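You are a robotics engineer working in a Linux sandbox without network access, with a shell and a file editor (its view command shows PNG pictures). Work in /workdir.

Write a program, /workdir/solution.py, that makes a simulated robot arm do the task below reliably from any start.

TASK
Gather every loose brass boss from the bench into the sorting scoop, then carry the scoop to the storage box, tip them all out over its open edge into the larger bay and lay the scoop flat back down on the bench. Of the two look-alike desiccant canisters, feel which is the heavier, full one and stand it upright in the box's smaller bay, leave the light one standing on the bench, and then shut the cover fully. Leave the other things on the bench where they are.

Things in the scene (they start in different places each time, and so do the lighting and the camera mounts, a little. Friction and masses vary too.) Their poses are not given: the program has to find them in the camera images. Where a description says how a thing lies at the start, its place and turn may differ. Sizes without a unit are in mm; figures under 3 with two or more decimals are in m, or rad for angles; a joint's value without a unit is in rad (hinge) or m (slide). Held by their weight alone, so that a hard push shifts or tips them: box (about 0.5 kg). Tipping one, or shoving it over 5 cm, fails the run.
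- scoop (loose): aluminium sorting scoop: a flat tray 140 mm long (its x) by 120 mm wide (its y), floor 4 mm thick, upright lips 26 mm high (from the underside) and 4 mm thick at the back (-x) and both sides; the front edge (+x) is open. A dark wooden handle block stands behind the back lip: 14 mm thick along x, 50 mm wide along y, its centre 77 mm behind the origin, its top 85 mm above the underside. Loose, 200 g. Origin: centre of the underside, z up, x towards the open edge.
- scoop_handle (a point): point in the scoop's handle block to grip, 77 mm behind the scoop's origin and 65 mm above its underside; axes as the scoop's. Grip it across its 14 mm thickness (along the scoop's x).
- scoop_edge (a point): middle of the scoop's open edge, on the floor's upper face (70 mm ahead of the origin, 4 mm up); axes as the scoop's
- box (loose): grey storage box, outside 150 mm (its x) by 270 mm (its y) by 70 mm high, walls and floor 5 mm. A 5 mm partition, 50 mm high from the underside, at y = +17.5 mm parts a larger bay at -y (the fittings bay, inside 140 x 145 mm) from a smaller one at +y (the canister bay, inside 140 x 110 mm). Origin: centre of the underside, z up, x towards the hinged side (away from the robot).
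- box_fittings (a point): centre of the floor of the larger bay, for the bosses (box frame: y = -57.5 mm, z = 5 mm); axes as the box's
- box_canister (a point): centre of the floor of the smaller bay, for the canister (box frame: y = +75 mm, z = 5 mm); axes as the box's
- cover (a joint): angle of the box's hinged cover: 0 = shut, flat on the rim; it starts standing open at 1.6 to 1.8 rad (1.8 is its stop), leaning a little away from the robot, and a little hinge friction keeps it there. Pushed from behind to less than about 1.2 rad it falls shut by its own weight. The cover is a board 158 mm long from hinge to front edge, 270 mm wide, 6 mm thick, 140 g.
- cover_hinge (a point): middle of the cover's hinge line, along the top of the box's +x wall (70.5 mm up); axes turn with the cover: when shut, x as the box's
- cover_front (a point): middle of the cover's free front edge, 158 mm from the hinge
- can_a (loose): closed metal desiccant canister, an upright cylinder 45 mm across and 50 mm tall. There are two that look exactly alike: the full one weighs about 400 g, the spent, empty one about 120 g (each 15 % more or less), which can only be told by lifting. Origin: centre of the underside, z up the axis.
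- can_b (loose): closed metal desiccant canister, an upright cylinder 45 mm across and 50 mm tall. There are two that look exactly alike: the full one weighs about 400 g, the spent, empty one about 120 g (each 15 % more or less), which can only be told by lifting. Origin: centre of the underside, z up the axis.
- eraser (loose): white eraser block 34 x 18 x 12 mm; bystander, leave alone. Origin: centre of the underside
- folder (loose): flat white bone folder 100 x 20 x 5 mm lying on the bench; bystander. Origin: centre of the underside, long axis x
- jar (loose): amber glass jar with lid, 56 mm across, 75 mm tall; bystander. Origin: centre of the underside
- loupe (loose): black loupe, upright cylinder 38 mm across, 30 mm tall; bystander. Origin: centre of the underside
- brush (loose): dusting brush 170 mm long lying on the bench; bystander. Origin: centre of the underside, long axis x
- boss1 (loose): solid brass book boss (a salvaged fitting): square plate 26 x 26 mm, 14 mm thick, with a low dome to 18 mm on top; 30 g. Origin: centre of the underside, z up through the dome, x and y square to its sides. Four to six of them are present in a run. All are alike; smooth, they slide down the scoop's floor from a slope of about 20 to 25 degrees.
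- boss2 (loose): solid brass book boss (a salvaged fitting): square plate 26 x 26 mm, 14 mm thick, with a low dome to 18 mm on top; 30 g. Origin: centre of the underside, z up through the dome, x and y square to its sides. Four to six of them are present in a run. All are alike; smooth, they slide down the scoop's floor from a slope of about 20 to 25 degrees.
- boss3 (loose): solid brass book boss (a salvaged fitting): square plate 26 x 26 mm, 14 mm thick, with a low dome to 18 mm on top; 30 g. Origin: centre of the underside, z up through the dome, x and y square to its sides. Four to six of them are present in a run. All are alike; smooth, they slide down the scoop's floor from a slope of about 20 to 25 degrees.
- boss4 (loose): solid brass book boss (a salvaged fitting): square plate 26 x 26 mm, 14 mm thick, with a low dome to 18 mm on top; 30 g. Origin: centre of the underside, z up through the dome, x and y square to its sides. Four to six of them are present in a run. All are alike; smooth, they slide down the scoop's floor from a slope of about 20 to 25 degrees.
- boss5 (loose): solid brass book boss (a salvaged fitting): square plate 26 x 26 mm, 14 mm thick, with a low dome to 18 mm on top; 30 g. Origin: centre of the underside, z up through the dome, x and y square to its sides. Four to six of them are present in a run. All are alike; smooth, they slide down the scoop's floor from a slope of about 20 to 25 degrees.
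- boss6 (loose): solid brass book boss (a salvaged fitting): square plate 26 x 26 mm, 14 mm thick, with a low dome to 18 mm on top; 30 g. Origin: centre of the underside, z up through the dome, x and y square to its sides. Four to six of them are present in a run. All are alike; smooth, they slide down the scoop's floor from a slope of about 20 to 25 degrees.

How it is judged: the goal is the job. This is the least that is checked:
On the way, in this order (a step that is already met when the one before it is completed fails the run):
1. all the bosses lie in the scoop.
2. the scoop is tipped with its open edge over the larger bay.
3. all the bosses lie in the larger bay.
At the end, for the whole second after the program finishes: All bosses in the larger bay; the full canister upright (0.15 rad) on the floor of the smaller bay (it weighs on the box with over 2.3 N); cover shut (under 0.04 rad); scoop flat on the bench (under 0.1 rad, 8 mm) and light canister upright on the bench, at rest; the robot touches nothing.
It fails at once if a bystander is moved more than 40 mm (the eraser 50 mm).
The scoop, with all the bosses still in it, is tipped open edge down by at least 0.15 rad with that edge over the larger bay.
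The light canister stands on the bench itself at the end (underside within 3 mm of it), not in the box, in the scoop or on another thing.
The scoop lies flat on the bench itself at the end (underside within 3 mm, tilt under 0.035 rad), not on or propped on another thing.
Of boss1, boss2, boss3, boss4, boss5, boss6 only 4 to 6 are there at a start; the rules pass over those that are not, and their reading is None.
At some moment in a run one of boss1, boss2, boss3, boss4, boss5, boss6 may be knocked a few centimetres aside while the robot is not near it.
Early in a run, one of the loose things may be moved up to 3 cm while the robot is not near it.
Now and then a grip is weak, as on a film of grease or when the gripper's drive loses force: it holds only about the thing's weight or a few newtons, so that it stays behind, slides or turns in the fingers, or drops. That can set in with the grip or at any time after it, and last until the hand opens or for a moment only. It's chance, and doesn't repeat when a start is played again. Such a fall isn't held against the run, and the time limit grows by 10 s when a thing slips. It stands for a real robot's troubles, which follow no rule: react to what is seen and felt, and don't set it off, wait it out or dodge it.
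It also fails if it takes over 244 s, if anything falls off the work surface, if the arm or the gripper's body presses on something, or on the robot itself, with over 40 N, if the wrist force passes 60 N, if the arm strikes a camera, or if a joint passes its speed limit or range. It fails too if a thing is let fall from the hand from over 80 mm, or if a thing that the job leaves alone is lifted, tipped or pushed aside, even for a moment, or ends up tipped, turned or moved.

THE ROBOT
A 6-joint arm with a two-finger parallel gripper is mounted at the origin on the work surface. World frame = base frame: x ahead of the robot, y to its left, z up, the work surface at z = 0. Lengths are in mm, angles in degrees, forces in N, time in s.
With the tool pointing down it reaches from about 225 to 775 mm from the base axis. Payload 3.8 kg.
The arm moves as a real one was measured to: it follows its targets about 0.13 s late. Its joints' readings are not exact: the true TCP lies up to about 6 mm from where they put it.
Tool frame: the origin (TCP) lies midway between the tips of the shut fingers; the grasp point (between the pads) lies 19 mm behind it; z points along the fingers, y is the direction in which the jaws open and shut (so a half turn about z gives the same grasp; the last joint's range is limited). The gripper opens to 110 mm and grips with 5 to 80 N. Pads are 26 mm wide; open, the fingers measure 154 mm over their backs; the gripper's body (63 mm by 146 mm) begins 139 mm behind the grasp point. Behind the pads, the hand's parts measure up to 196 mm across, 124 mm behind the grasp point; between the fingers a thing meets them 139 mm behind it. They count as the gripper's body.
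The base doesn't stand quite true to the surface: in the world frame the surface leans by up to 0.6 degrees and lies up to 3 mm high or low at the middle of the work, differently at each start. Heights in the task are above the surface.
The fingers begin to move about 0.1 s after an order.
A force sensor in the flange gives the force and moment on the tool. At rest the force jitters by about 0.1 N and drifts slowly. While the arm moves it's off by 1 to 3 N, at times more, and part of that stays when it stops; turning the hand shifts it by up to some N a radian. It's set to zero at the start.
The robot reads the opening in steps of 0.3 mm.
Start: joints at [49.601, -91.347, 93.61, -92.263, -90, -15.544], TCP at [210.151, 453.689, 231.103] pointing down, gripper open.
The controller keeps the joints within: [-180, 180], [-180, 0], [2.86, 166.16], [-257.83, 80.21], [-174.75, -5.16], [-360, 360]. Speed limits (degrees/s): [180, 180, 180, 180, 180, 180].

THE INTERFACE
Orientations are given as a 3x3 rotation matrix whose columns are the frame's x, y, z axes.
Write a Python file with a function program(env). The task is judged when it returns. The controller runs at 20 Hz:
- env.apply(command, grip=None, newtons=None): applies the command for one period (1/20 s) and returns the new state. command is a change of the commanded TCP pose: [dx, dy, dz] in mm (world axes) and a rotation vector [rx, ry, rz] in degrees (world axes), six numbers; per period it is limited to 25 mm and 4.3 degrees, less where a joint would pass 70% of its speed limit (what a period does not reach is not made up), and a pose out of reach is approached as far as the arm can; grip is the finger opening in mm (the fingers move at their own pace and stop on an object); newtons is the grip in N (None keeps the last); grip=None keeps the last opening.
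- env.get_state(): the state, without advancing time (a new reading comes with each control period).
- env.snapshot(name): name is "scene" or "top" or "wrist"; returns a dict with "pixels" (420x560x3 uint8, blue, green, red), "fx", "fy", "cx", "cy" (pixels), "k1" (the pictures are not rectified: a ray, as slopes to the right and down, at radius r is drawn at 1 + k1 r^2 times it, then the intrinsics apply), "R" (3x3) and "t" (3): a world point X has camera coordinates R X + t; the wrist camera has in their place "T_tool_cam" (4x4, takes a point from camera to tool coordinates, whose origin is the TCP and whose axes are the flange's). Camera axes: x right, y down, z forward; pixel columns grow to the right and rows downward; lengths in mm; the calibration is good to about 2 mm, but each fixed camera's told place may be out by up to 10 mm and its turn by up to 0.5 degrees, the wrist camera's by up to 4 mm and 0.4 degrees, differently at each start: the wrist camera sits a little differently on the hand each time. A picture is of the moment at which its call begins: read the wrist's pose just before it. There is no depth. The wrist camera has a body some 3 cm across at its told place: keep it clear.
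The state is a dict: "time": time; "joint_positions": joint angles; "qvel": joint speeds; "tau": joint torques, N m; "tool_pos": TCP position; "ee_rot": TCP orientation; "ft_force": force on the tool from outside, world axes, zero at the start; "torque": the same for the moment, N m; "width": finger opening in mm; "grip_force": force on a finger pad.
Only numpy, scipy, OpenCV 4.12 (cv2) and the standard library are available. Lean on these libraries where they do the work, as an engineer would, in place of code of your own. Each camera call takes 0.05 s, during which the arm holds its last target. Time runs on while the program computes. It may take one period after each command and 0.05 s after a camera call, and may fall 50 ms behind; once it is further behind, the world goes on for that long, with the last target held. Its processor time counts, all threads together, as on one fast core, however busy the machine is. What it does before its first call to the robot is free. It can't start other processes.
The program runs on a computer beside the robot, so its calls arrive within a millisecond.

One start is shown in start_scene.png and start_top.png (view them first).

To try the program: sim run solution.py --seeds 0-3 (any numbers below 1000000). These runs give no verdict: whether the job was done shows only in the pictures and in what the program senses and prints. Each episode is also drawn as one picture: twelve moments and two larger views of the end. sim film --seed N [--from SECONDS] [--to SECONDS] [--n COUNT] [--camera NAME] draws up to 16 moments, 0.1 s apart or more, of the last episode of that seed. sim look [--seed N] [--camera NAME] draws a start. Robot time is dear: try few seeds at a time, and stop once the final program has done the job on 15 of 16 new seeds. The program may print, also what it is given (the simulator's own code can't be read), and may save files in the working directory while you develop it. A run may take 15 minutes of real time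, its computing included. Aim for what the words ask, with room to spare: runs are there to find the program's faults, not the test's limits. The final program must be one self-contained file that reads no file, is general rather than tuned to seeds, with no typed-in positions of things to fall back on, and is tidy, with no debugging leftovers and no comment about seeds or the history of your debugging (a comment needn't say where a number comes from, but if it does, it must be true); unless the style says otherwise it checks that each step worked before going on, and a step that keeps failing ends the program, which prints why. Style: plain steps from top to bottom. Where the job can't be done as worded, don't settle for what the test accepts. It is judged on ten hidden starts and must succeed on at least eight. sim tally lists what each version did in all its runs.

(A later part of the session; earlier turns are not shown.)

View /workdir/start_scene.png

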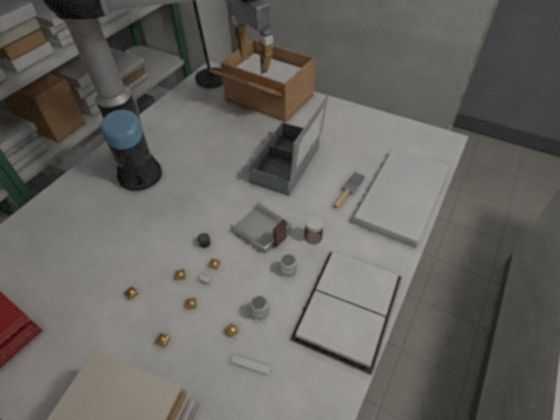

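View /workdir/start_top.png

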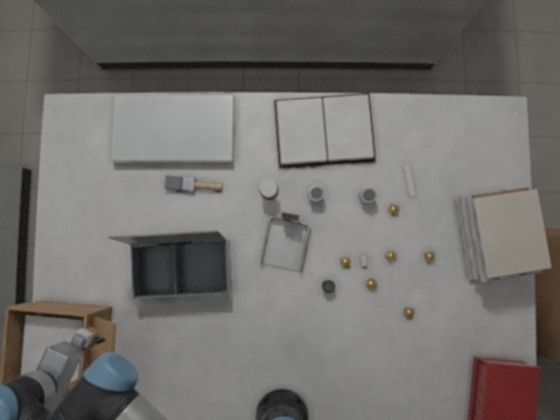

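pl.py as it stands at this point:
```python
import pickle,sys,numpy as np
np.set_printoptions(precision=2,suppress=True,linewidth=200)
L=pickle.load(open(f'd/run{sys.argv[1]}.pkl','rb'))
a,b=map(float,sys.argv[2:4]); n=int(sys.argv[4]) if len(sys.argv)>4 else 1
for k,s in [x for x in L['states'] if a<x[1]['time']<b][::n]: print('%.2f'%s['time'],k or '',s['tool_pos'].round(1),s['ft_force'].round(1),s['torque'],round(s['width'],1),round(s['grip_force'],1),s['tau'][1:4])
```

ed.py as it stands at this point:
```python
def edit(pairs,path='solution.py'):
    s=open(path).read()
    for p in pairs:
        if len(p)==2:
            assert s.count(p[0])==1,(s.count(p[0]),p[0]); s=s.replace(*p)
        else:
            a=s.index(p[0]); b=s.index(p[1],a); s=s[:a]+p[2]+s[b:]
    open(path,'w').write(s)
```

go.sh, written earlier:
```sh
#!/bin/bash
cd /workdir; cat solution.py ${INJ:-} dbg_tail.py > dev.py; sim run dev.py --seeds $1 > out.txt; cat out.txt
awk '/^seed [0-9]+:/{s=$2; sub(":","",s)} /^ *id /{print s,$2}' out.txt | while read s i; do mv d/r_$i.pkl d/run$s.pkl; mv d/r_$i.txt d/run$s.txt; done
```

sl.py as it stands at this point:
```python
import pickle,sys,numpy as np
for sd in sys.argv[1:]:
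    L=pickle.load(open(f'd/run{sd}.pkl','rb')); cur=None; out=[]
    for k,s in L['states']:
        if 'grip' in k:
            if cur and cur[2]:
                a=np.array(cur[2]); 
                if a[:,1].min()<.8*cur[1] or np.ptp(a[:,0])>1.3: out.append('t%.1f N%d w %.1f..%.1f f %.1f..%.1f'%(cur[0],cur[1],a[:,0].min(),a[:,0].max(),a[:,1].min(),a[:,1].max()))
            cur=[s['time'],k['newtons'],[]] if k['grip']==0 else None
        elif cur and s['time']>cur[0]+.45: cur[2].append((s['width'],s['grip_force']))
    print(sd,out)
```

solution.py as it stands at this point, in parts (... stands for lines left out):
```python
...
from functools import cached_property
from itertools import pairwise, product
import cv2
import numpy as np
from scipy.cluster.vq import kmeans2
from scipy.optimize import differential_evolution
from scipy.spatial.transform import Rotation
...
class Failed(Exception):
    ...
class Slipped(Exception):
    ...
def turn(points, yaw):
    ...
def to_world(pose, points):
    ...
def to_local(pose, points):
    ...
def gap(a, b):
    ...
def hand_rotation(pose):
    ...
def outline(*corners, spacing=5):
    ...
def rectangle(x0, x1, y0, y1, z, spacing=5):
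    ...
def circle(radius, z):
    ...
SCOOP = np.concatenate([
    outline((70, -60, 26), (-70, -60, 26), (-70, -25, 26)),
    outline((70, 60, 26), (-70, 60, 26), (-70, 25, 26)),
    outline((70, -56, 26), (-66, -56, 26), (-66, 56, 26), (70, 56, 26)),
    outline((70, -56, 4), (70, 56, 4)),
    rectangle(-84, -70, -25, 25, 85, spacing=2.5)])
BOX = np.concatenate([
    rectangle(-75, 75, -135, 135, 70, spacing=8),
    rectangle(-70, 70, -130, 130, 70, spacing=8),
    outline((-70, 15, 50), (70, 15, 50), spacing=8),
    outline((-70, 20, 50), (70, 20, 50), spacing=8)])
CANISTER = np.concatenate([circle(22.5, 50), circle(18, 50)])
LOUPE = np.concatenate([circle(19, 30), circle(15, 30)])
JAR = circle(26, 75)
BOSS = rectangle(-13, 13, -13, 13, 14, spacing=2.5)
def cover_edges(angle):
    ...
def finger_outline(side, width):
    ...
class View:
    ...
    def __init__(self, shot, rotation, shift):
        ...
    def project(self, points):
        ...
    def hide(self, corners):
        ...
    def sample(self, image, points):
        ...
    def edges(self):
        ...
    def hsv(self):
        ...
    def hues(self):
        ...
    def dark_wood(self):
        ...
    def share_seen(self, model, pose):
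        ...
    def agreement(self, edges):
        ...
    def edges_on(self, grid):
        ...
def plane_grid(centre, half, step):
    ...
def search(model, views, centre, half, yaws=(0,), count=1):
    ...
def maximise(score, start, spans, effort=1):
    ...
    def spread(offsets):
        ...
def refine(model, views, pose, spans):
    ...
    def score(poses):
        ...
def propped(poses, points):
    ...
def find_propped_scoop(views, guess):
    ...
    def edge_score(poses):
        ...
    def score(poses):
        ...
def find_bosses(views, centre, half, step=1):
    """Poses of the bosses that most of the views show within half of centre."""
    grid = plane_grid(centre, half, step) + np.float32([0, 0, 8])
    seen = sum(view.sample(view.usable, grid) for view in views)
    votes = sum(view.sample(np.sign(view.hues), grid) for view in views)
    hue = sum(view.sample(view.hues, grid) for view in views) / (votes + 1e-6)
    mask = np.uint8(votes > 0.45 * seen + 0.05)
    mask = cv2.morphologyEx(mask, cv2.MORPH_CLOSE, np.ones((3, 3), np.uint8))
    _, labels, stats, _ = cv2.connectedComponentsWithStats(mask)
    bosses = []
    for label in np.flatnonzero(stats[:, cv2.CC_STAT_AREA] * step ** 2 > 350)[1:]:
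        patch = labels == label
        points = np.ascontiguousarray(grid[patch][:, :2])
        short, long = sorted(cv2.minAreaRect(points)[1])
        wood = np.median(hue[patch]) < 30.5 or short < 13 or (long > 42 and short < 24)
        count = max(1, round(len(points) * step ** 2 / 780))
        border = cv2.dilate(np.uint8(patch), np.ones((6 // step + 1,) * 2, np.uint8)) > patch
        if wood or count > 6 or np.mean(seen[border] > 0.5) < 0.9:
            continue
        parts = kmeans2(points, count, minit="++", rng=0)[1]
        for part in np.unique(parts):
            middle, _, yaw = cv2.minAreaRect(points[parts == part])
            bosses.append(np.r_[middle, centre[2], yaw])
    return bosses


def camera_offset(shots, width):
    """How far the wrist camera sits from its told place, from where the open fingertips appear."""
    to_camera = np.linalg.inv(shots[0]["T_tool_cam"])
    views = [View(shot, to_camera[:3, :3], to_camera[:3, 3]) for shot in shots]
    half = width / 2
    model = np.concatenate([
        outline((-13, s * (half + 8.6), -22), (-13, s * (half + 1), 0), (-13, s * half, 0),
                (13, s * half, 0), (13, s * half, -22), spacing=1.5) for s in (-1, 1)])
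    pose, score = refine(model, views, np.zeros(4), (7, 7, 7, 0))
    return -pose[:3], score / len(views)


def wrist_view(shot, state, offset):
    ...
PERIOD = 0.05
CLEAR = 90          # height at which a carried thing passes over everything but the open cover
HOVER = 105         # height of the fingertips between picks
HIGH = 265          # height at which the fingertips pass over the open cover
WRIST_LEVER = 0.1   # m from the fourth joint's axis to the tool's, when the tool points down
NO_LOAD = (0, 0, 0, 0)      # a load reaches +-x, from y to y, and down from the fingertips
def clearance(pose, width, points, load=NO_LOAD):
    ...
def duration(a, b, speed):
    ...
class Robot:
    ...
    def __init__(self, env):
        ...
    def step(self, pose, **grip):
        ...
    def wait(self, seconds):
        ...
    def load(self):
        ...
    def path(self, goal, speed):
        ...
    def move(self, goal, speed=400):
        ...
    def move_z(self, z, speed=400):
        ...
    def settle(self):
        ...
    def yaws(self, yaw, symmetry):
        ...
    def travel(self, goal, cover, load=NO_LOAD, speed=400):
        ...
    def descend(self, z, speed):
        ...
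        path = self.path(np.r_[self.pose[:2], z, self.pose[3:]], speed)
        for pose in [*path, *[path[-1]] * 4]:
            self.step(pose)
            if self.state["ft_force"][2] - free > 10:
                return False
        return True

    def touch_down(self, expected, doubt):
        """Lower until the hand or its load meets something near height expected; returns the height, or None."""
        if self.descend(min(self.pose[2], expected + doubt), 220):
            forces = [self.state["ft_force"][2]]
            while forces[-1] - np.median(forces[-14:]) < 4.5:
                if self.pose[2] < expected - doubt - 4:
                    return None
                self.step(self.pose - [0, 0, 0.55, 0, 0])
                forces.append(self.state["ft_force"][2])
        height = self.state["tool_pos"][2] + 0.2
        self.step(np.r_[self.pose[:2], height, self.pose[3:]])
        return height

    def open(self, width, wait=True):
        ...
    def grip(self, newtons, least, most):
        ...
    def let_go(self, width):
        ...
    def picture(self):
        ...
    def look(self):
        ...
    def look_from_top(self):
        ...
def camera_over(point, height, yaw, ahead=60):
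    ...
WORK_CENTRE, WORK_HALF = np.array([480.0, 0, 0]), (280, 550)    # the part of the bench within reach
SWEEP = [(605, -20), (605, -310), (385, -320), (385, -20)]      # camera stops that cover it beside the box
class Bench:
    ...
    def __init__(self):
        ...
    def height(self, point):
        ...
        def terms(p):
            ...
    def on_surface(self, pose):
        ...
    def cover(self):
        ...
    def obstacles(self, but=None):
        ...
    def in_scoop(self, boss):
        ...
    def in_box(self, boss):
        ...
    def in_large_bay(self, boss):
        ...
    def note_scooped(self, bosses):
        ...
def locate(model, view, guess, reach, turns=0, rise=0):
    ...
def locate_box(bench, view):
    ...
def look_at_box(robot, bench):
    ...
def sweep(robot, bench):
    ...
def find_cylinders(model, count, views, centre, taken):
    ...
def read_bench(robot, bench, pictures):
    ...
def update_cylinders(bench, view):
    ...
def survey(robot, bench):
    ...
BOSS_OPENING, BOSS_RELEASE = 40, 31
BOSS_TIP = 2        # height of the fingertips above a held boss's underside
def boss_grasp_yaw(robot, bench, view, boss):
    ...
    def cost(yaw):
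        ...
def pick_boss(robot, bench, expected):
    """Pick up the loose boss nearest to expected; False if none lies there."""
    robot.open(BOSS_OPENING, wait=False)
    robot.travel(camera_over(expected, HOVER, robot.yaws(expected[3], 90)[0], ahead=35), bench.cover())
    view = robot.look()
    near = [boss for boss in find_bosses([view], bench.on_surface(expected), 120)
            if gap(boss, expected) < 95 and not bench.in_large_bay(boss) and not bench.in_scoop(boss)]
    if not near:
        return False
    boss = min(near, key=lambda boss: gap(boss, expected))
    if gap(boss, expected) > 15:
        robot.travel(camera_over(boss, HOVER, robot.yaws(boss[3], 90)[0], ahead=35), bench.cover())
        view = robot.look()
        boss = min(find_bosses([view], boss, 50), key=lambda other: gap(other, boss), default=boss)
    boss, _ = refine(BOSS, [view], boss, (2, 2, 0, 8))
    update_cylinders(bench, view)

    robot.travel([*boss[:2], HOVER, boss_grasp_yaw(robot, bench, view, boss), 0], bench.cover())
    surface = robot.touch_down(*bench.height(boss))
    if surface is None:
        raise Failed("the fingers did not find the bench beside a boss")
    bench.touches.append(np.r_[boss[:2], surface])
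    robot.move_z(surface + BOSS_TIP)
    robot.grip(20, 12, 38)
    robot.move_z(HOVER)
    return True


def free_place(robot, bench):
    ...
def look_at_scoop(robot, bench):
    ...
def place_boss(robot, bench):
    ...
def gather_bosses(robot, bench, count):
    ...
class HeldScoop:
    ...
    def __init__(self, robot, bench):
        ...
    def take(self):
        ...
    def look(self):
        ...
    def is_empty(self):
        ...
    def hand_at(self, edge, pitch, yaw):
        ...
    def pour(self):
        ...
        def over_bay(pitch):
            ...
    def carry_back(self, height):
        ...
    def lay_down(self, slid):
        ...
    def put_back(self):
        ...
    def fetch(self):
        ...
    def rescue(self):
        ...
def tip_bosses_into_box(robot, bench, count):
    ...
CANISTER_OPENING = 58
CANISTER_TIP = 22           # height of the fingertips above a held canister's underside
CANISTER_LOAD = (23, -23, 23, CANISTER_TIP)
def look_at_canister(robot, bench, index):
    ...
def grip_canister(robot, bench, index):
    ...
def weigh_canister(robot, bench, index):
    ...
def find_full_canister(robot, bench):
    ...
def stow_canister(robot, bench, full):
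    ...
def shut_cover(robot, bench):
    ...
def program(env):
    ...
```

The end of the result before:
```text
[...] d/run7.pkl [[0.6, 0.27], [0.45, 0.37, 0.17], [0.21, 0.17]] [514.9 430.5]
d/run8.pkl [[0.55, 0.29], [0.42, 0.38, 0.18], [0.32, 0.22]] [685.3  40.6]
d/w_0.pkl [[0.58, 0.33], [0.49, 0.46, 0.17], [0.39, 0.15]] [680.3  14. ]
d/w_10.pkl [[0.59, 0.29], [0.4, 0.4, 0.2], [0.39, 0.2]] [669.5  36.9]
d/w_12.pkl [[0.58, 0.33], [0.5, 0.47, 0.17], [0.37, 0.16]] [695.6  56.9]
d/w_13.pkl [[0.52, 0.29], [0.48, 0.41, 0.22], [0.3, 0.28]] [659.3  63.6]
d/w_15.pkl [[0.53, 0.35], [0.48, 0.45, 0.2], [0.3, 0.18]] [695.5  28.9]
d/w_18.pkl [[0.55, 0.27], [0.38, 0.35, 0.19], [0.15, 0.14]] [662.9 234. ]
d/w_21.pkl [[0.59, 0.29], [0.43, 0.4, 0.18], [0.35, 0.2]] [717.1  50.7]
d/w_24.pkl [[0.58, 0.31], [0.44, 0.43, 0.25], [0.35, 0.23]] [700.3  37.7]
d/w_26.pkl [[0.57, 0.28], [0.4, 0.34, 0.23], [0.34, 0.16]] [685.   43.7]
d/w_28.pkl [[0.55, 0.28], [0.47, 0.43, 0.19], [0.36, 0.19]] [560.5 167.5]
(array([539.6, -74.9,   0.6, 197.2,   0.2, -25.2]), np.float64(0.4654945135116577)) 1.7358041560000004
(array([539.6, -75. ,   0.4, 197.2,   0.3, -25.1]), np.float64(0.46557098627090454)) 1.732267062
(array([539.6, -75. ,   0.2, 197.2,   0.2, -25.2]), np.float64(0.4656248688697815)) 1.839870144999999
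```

```bash
cd /workdir; ./go.sh 100-107 | grep -v -E "printed|drawn| id "; python3 sl.py $(seq 100 107); cat > ends.py <<'E'
import pickle,sys,show,cv2,glob,os,numpy as np
ims=[]
for sd in sys.argv[1:]:
    L=pickle.load(open(f'd/run{sd}.pkl','rb'))
    f=max(glob.glob(f'pics/film_*_{sd}.png'),key=os.path.getmtime); F=cv2.imread(f)
    top=F[675:,600:][70:370,60:540]
    a=cv2.resize(L['shots'][-2][0]['pixels'][:300,80:480],(400,300)); cv2.putText(a,sd,(5,20),0,.7,(0,255,255),2)
    ims.append(np.hstack([a,top]))
show.sheet(ims,'m.png',2)
E
python3 ends.py $(seq 100 107); grep -c read_bench d/run10?.txt
```

View /workdir/m.png

```text
seed 100: ran (113.41 s, 3.01 s of it while the program computed)
  peaks (forces smoothed over 0.04 s; joint_speed as a share of its limit): {'wrist_N': 11.16, 'joint_speed': 0.59}
    the canisters weigh 4.7 N and 1.7 N
    done: 4 bosses and the full canister are in the box, and the cover is shut
seed 101: ran (122.74 s, 2.99 s of it while the program computed)
  peaks (forces smoothed over 0.04 s; joint_speed as a share of its limit): {'wrist_N': 13.53, 'joint_speed': 0.6}
    the canisters weigh 4.3 N and 1.7 N
    done: 5 bosses and the full canister are in the box, and the cover is shut
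seed 102: ran (135.25 s, 5.2 s of it while the program computed)
  peaks (forces smoothed over 0.04 s; joint_speed as a share of its limit): {'wrist_N': 20.59, 'joint_speed': 0.61}
    the canisters weigh 1.5 N and 3.6 N
    done: 5 bosses and the full canister are in the box, and the cover is shut
seed 103: ran (79.9 s, 5.05 s of it while the program computed)
  peaks (forces smoothed over 0.04 s; joint_speed as a share of its limit): {'wrist_N': 55.2, 'joint_speed': 0.56}
    stopped: the hand ran into something
seed 104: ran (154.27 s, 9.87 s of it while the program computed)
  peaks (forces smoothed over 0.04 s; joint_speed as a share of its limit): {'wrist_N': 13.08, 'joint_speed': 0.54}
    4 of 10 bosses can be told apart in the larger bay, and none is seen elsewhere
    the canisters weigh 1.4 N and 4.4 N
    done: 10 bosses and the full canister are in the box, and the cover is shut
seed 105: ran (110.33 s, 2.93 s of it while the program computed)
  peaks (forces smoothed over 0.04 s; joint_speed as a share of its limit): {'wrist_N': 15.25, 'joint_speed': 0.61}
    the canisters weigh 4.4 N and 1.5 N
    done: 4 bosses and the full canister are in the box, and the cover is shut
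seed 106: ran (140.52 s, 5.27 s of it while the program computed)
  peaks (forces smoothed over 0.04 s; joint_speed as a share of its limit): {'wrist_N': 15.07, 'joint_speed': 0.62}
    the canisters weigh 3.8 N and 1.3 N
    the full canister slipped: the fingers lost their hold
    done: 4 bosses and the full canister are in the box, and the cover is shut
seed 107: ran (113.72 s, 2.77 s of it while the program computed)
  peaks (forces smoothed over 0.04 s; joint_speed as a share of its limit): {'wrist_N': 16.13, 'joint_speed': 0.62}
    the canisters weigh 1.8 N and 4.0 N
    done: 4 bosses and the full canister are in the box, and the cover is shut
8 run
100 ['t59.9 N60 w 11.9..12.8 f 25.0..60.0']
101 ['t69.1 N60 w 11.5..12.8 f 25.0..60.0']
102 ['t52.8 N20 w 25.3..25.3 f 5.7..5.7', 't53.6 N20 w 22.8..25.6 f 1.8..20.0', 't67.6 N60 w 11.5..12.8 f 25.0..60.0']
103 ['t15.0 N20 w 25.3..25.3 f 4.2..4.3', 't34.1 N20 w 24.6..24.6 f 9.1..9.1', 't35.0 N20 w 22.8..25.6 f 2.5..20.0']
104 ['t25.8 N20 w 25.6..25.6 f 3.1..3.1', 't26.6 N20 w 25.9..25.9 f 1.1..1.1', 't45.5 N20 w 25.6..25.6 f 1.9..1.9', 't72.6 N60 w 11.5..12.8 f 25.0..60.0']
105 ['t59.9 N60 w 11.9..12.8 f 25.0..60.0']
106 ['t48.4 N20 w 23.7..24.3 f 15.7..16.3', 't62.0 N60 w 11.5..12.8 f 25.0..60.0', 't104.3 N22 w 12.5..42.1 f 0.0..22.0']
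107 ['t46.3 N20 w 24.0..25.3 f 8.8..20.0', 't60.4 N60 w 11.5..13.1 f 18.3..60.0']
d/run100.txt:1
d/run101.txt:1
d/run102.txt:2
d/run103.txt:2
d/run104.txt:4
d/run105.txt:1
d/run106.txt:2
d/run107.txt:1
```

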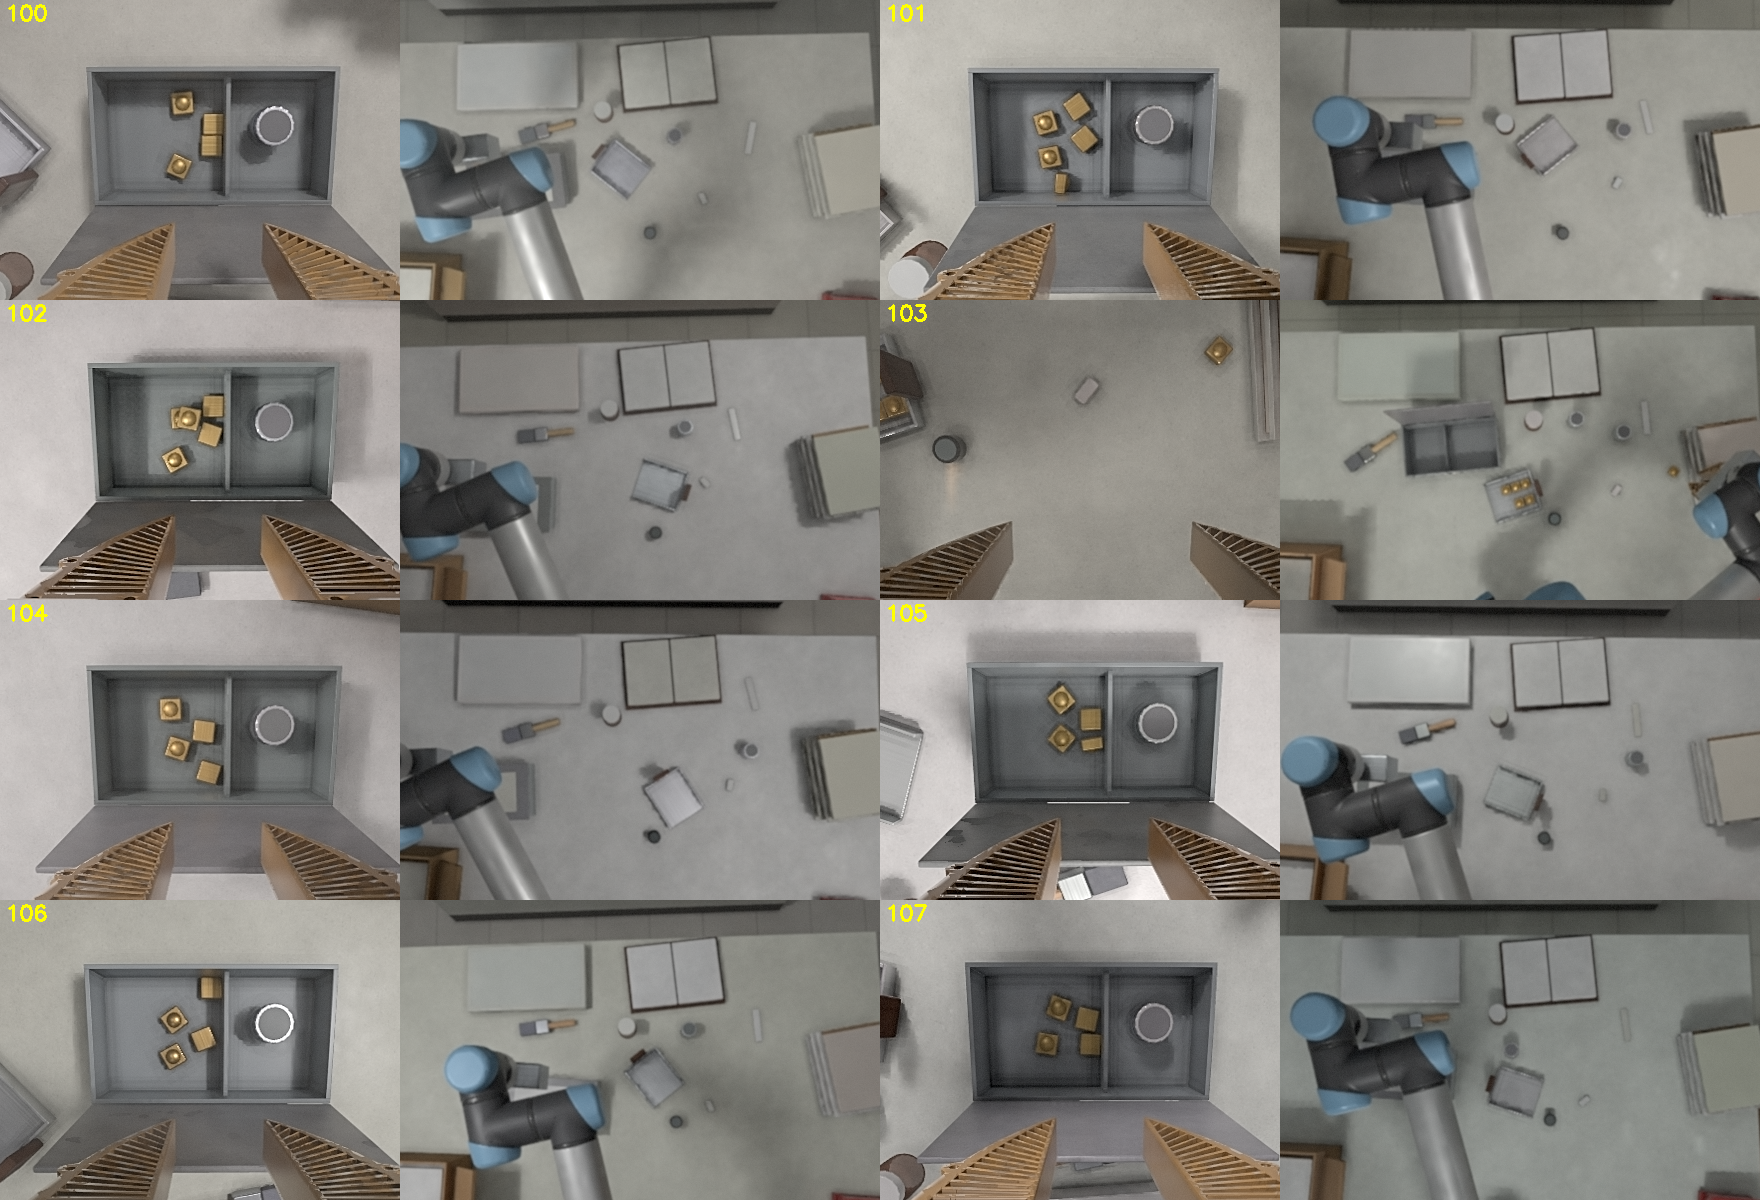

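```bash
cd /workdir; grep -v -E "refine (CAN|LOU|JAR)" d/run103.txt | tail -24 | cut -c1-220; python3 pl.py 103 77.4 80 2| cut -c1-90; sed -n 1,22p d/run104.txt | grep find_b; grep -E "touch_down" d/run10[2467].txt | awk '{print $1,$4,$6}' | tr '\n' ';' | cut -c1-2500; python3 - <<'E'
import pickle,show,cv2,numpy as np
from solution import *
L=pickle.load(open('d/run103.pkl','rb')); ims=[L['shots'][i][0]['pixels'] for i in (0,3,4,-1)]
s=pickle.load(open('d/run104.pkl','rb'))['shots'][0][0]; v=View(s,s['R'],s['t'])
ims+=[s['pixels'],np.where(v.hues[...,None]>0,cv2.applyColorMap(np.uint8(np.clip((v.hues-22)*12,0,255)),cv2.COLORMAP_JET),s['pixels'])]
show.sheet(ims,'m.png')
E
sim film --seed 103 --from 77 --to 79.8 --n 8 --camera scene
```

View /workdir/m.png

```text
51.1-51.1 #14 refine BOSS  -> ([ 563.  -424.    -3.5   34.9],0.40)
51.1-51.1 #14 boss_grasp_yaw  -> -55.15
51.6-53.1 #14 touch_down (-3.43,3.54) -> -3.58
53.2-53.7 #14 grip (20,12,38) -> None
49.0-54.4 #14 pick_boss  -> True
56.1-56.1 #15 refine SCOOP  -> ([436.2  -4.6  -4.  106.9],0.44)
56.1-56.1 #15 find_bosses  -> ([418.2 -29.5  -0.   18.4],[426.8 -57.1  -0.   16.7],[465.8 -19.9  -0.   17.4],[472.8 -47.8  -0.   18.4])
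56.1-56.1 #15 free_place  -> [456.6  11.    2.  -73.1]
56.8-58.3 #15 touch_down (2.07,2.98) -> 1.68
54.4-59.2 #15 place_boss  -> None
61.4-61.4 #16 find_bosses  -> ()
59.2-61.4 #16 pick_boss  -> False
64.3-64.3 #17 refine BOX  -> ([585.5 164.6  -1.9   4. ],0.59)
64.3-64.3 #17 find_bosses  -> ()
66.2-66.2 #18 refine SCOOP  -> ([437.2  -7.7  -4.1 106.7],0.53)
66.2-66.2 #18 find_bosses  -> ([426.9 -58.1  -0.1  16.7],[457.2   9.4  -0.1  16.7],[465.4 -18.8  -0.1  18.4],[473.2 -46.7  -0.1  13.2],[418.2 -28.4  -0.1  17.1])
74.1-74.1 #23 refine BOX  -> ([583.3 162.4  -1.6   4. ],0.57)
74.1-74.1 #23 refine SCOOP  -> ([434.6  -9.   -5.3 106.9],2.01)
74.1-74.1 #23 find_bosses  -> ([ 495.  -487.    -3.9   45. ],[415.7 -29.1  -3.9  18.4],[423.6 -57.4  -3.9  14. ],[454.    8.   -3.9  90. ],[470.4 -48.6  -3.9  14. ],[463.1 -20.8  -3.9  15.9])
74.1-74.1 #23 find_bosses  -> ()
74.1-74.1 #23 read_bench  -> None
74.1-78.6 pick_boss !! Failed('the hand ran into something')
7.9-78.6 gather_bosses !! Failed('the hand ran into something')
7.9-78.6 tip_bosses_into_box !! Failed('the hand ran into something')
77.45  [ 381.4 -208.3  225.7] [-1.7 -1.  -0.4] [-0.03  0.06  0.04] 39.9 0.0 [-13.41 -26.28
77.55  [ 391.5 -242.8  212.1] [-1.8 -1.2 -1.6] [-0.04  0.05  0.05] 39.9 0.0 [-17.19 -26.33
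77.65  [ 401.7 -277.7  198.3] [-0.5 -1.5 -0.5] [-0.05  0.03  0.04] 39.9 0.0 [-21.22 -26.18
77.75  [ 411.9 -312.4  184.6] [-1.6 -1.3 -0.9] [-0.07  0.02  0.03] 39.9 0.0 [-25.38 -25.88
77.85  [ 421.8 -346.1  171.2] [-0.7 -0.3 -0.3] [-0.08  0.04  0.01] 39.9 0.0 [-29.54 -25.44
77.95  [ 431.1 -378.2  158.4] [-0.2 -1.9 -1.2] [-0.11  0.03  0.03] 39.9 0.0 [-33.51 -24.94
78.05  [ 439.9 -408.   146.5] [-0.  -0.4 -1.2] [-0.1  0.   0. ] 39.9 0.0 [-37.25 -24.37  -
78.15  [ 447.7 -434.9  135.7] [-0.2 -1.2 -0.5] [-0.13 -0.01  0.03] 39.9 0.0 [-40.65 -23.77
78.25  [ 454.6 -458.4  126.3] [-0.6 -1.4 -1.5] [-0.14  0.02  0.03] 39.9 0.0 [-43.66 -23.16
78.35  [ 460.3 -477.9  118.4] [ 0.1 -1.2 -1.5] [-0.15 -0.01  0.03] 39.9 0.0 [-46.19 -22.59
78.45  [ 464.7 -493.1  112.3] [ 0.3 -0.6 -0.8] [-0.15 -0.01  0.  ] 39.9 0.0 [-48.25 -22.09
78.55  [ 467.6 -503.2  108. ] [-7.9 15.4 13.2] [5.07 2.47 0.08] 39.9 9.5 [-43.21 -22.92  -
8.4-8.4 #5 find_bosses  -> ([ 275.  -349.     0.    26.6],[ 390.5 -324.5    0.    45. ],[ 592.4 -273.6    0.    60.3],[ 417.1 -269.8    0.    76. ])
8.4-8.4 #5 find_bosses  -> ()
8.4-8.4 #5 find_bosses  -> ([ 277. -338.    0.   90.],[ 391. -314.    0.   90.],[ 414. -259.    0.   90.],[ 588. -260.    0.   90.],[214. 536.   0.  90.],[273.  516.3   0.   81.9],[214. 505.   0.  90.],[241. 508.   0.  90.],[278. 538.   0.  90.],[246. 536.   0.   0.])
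12.6-12.6 #6 find_bosses  -> ([ 390.8 -323.5    0.    45. ],[ 417.6 -268.7    0.    72.6])
d/run102.txt:12.8-15.3 (0.00,11.65) -3.72;d/run102.txt:18.0-19.7 (2.63,4.13) 0.73;d/run102.txt:22.3-23.9 (-4.18,4.02) -4.50;d/run102.txt:26.8-28.2 (1.21,3.47) 1.98;d/run102.txt:32.0-33.6 (-4.39,4.01) -4.20;d/run102.txt:37.0-38.4 (1.58,3.19) 2.54;d/run102.txt:41.0-42.5 (-4.29,3.41) -4.68;d/run102.txt:46.0-47.4 (1.97,2.97) 2.18;d/run102.txt:51.0-52.6 (-4.65,3.35) -5.08;d/run102.txt:57.1-58.0 (2.14,2.93) 7.16;d/run102.txt:78.5-80.5 (32.11,6.00) 28.18;d/run102.txt:108.0-108.8 (18.19,2) 18.22;d/run102.txt:114.8-115.6 (17.99,2) 18.06;d/run102.txt:125.0-126.6 (26.38,7) 26.60;d/run104.txt:14.3-16.7 (0.00,12.06) -1.71;d/run104.txt:19.9-21.4 (4.55,4.88) 4.47;d/run104.txt:24.1-25.6 (-1.76,3.85) -1.80;d/run104.txt:30.4-31.8 (4.53,3.64) 4.84;d/run104.txt:34.5-36.1 (-1.71,4.81) -2.85;d/run104.txt:39.4-40.8 (4.76,3.09) 4.39;d/run104.txt:43.8-45.4 (-1.43,3.92) -1.93;d/run104.txt:49.4-50.7 (4.39,2.70) 4.18;d/run104.txt:83.9-85.8 (34.48,6.00) 30.56;d/run104.txt:127.3-128.1 (19.21,2) 19.28;d/run104.txt:134.5-135.2 (20.29,2) 20.34;d/run104.txt:144.2-145.6 (26.46,7) 28.80;d/run106.txt:13.8-16.2 (0.00,11.97) -2.91;d/run106.txt:20.2-21.7 (3.70,6.08) 4.92;d/run106.txt:24.5-26.0 (-2.65,4.39) -2.17;d/run106.txt:29.3-30.7 (4.85,3.66) 5.13;d/run106.txt:35.3-37.0 (-3.31,4.81) -4.07;d/run106.txt:40.9-42.2 (4.73,2.92) 4.74;d/run106.txt:46.6-48.2 (-4.25,3.42) -4.64;d/run106.txt:52.1-53.7 (4.76,2.94) 2.73;d/run106.txt:78.9-80.8 (34.14,6.00) 30.22;d/run106.txt:92.7-93.5 (20.12,2) 20.17;d/run106.txt:99.5-100.3 (20.94,2) 21.01;d/run106.txt:130.3-131.9 (27.33,7) 27.35;d/run107.txt:12.0-14.1 (0.00,11.34) -0.18;d/run107.txt:18.1-19.7 (5.84,5.49) 5.12;d/run107.txt:23.9-25.4 (-0.16,4.10) 0.08;d/run107.txt:29.3-30.7 (5.19,3.61) 5.36;d/run107.txt:35.1-36.6 (0.15,3.91) 0.29;d/run107.txt:40.3-41.7 (5.38,2.92) 4.98;d/run107.txt:44.6-46.1 (0.40,3.29) 0.46;d/run107.txt:49.7-51.3 (5.24,2.95) 2.76;d/run107.txt:73.6-75.2 (34.77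,6.00) 34.77;d/run107.txt:86.0-86.7 (21.14,2) 21.23;d/run107.txt:93.2-93.9 (22.75,2) 22.81;d/run107.txt:103.4-105.1 (26.86,7) 26.32;
picture: /workdir/pics/part_2_103.png
```

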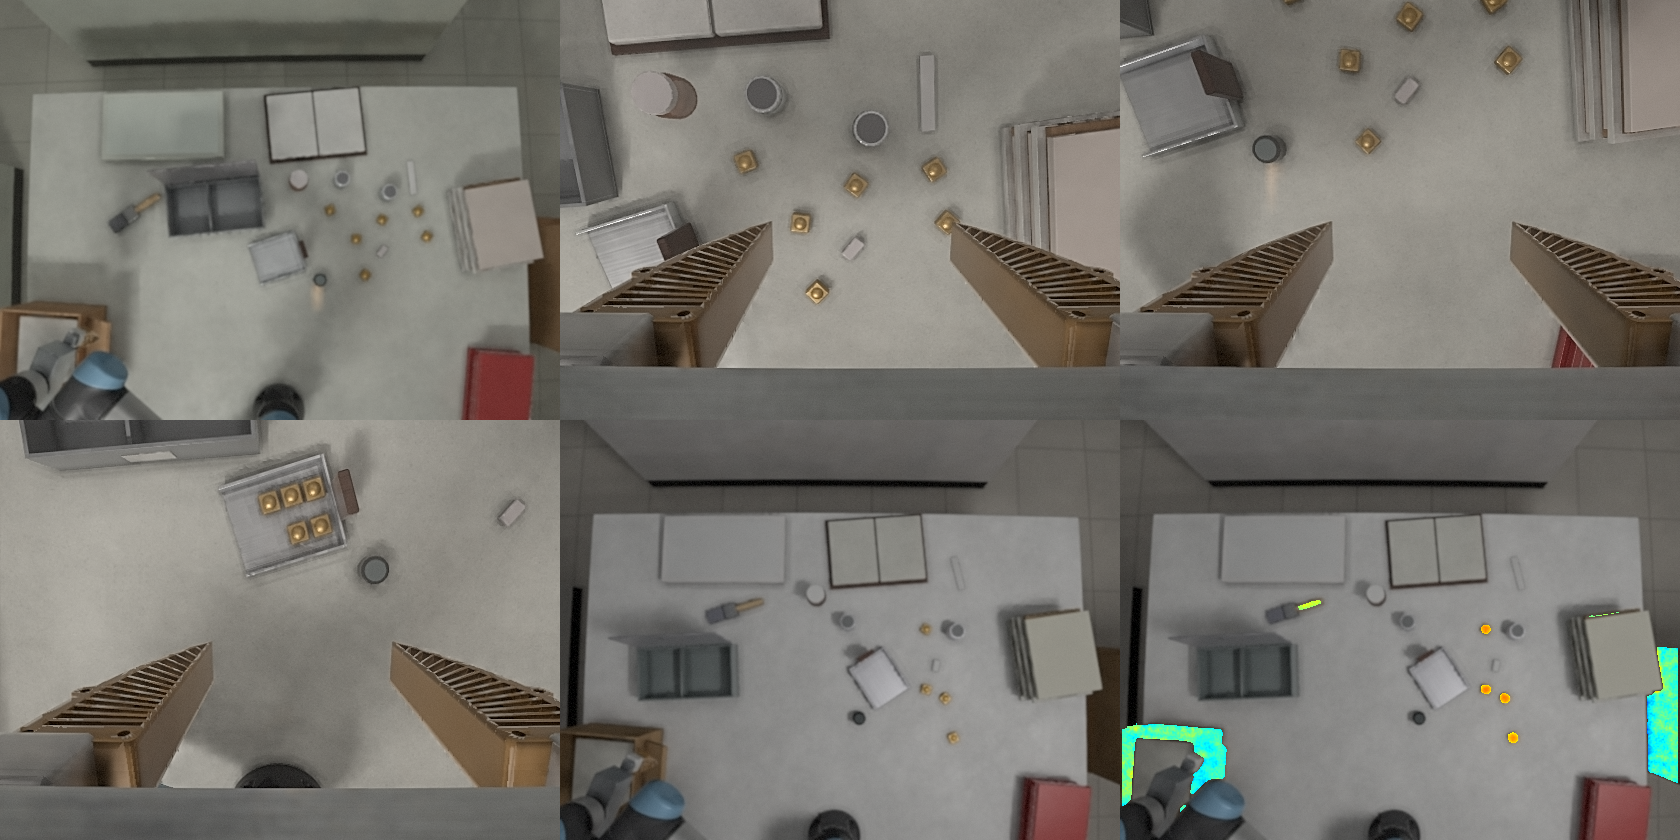

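```bash
cd /workdir; python3 pl.py 106 104.7 108 3 | cut -c1-95; grep -A14 "stow\|weigh" d/run106.txt | grep -E "CANISTER|grip" | tail -9; python3 - <<'E'
from ed import edit
edit([
('''        patch = labels == label
''','''        patch = labels == label
        if patch[[0, -1]].any() or patch[:, [0, -1]].any():
            continue
'''),
('def camera_offset(','''def long_edges(view, centre, half):
    """Points along the long straight edges in a view, as if they lay on the bench."""
    step = 2
    grid = plane_grid(centre, half, step)
    strength = view.sample(np.linalg.norm(view.edges, axis=-1), grid)
    lines = cv2.HoughLinesP(np.uint8(strength > 0.45), 1, np.radians(1), 50, minLineLength=115 / step, maxLineGap=2)
    ends = [] if lines is None else lines[:, 0]
    return np.concatenate([np.zeros((0, 3))] + [np.linspace(grid[v0, u0], grid[v1, u1], 20) for u0, v0, u1, v1 in ends])


def camera_offset('''),
])
E
cat > t6.py <<'E'
import pickle,glob,show,time
from solution import *
ims=[]
for f in ['d/run%d.pkl'%i for i in (100,101,102,103,104,105,106,107,13,15,24,8)]:
    P=pickle.load(open(f,'rb'))['shots'][:6]
    off,_=camera_offset([s for s,_ in P[1:]],P[1][1]['width']); V=[wrist_view(*p,off) for p in P[1:]]
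    top=View(P[0][0],P[0][0]['R'],P[0][0]['t']); print(len(find_bosses([top],WORK_CENTRE,WORK_HALF,2)),end=' ')
    g=plane_grid(WORK_CENTRE,(280,620),2); w=sum(v.sample(v.usable,g) for v in V)+1e-3
    im=np.uint8(sum(v.sample(v.shot['pixels']*v.usable[...,None],g) for v in V)/w[...,None]).copy()
    for v in V[1:]:
        for p in long_edges(v,WORK_CENTRE,(280,620)): cv2.circle(im,(int((p[0]-200)/2),int((p[1]+620)/2)),1,(0,0,255),-1)
    ims.append(np.ascontiguousarray(im.transpose(1,0,2)[::-1,::-1]))
show.sheet(ims,'m.png',3)
E
python3 t6.py
```

View /workdir/m.png

```text
104.72  [ 552.9 -176.3   20.1] [-2.1 -4.3  0.2] [-0.08 -0.02  0.1 ] 42.1 22.0 [-36.42 -21.78  -
104.87  [ 552.6 -176.2   23.6] [-2.7 -4.8 -2.6] [-0.23  0.07  0.1 ] 42.1 22.0 [-40.43 -24.97  -
105.02  [ 552.7 -176.2   38.8] [-2.9 -4.6 -2.1] [-0.2   0.1   0.11] 40.2 22.0 [-38.83 -25.08  -
105.17 {'grip': 54, 'newtons': 20} [ 553.1 -176.4   63.5] [-2.7 -4.7  2. ] [-0.06  0.11  0.12] 
105.32  [ 553.3 -176.5   74.8] [-3.2 -4.2  0.3] [-0.05  0.08  0.09] 27.5 0.0 [-32.51 -21.13  -2
105.47  [ 553.  -176.3   75.7] [-2.6 -4.5  0.2] [-0.07  0.08  0.12] 52.7 0.0 [-34.24 -22.59  -2
105.62  [ 552.9 -176.3   76.2] [-2.8 -4.5 -0.9] [-0.07  0.07  0.11] 54.0 0.0 [-37.06 -25.48  -2
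105.77  [ 552.8 -176.2   86.2] [-3.2 -3.9 -0.8] [-0.06  0.07  0.09] 54.0 0.0 [-35.59 -24.61  -2
105.92  [ 553.2 -176.4  101. ] [-2.2 -3.8  1.2] [-0.07  0.07  0.09] 54.0 0.0 [-31.09 -20.48  -2
106.07  [ 552.8 -176.2  111.2] [-2.7 -4.6 -1.9] [-0.07  0.07  0.11] 54.0 0.0 [-37.93 -28.97  -2
106.22  [ 552.9 -176.3  138.1] [-3.2 -3.9 -0.5] [-0.08  0.08  0.1 ] 54.0 0.0 [-35.62 -29.08  -2
106.37  [ 553.3 -176.5  180.4] [-2.7 -4.   0.1] [-0.05  0.08  0.08] 54.0 0.0 [-31.85 -26.15  -2
106.52  [ 553.5 -176.6  224.2] [-2.6 -4.5  0.2] [-0.05  0.08  0.09] 54.0 0.0 [-29.8  -21.34  -2
106.67  [ 553.4 -176.6  254.7] [-2.8 -4.4  1.8] [-0.06  0.08  0.09] 54.0 0.0 [-29.57 -16.74  -3
106.82  [ 553.  -174.9  264. ] [-2.9 -5.2  0.6] [-0.22  0.08  0.09] 54.0 0.0 [-34.3  -21.01  -2
106.97  [ 551.5 -162.1  264.8] [-3.3 -5.8 -0. ] [-0.27  0.06  0.09] 54.0 0.0 [-34.79 -22.85  -2
107.12  [ 548.6 -134.   264.9] [-3.2 -5.5  0.4] [-0.24  0.06  0.11] 54.0 0.0 [-32.76 -23.8   -2
107.27  [544.4 -92.6 265. ] [-2.8 -5.2  0.3] [-0.21  0.08  0.12] 54.0 0.0 [-30.02 -24.74  -2.75
107.42  [539.2 -41.  265. ] [-3.3 -5.9  0.3] [-0.15  0.06  0.12] 54.0 0.0 [-27.36 -25.56  -2.77
107.57  [533.2  16.4 265. ] [-2.9 -4.7  0.1] [-0.09  0.06  0.12] 54.0 0.0 [-25.63 -26.01  -2.78
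107.72  [527.   75.1 265.1] [-3.  -4.7  0.5] [-0.04  0.09  0.11] 54.0 0.0 [-25.31 -26.    -2.81
107.87  [521.  130.3 265. ] [-2.4 -3.5  0.3] [0.04 0.09 0.11] 54.0 0.0 [-26.31 -25.51  -2.8 ]
95.4-95.4 #24 refine CANISTER  -> ([ 650.8 -160.1   -0.8    0. ],0.48)
95.4-95.4 #24 refine CANISTER  -> ([ 650.8 -160.1   -1.1    0. ],0.48)
97.7-98.2 #24 grip (22,40,49) -> None
101.9-101.9 #25 refine CANISTER  -> ([ 553.  -176.3   -1.9    0. ],0.53)
101.9-101.9 #25 refine CANISTER  -> ([ 650.7 -161.6   -1.1    0. ],0.42)
101.9-101.9 #25 refine CANISTER  -> ([ 553.  -176.3   -1.9    0. ],0.53)
104.2-104.7 #25 grip (22,40,49) -> None
108.6-108.6 #26 refine CANISTER  -> ([414.3 327.8   9.6   0. ],0.17)
118.4-118.4 #31 refine CANISTER  -> ([ 550.4 -176.9   -1.     0. ],1.27)
4 5 5 6 4 4 4 4 4 4 4 6
```

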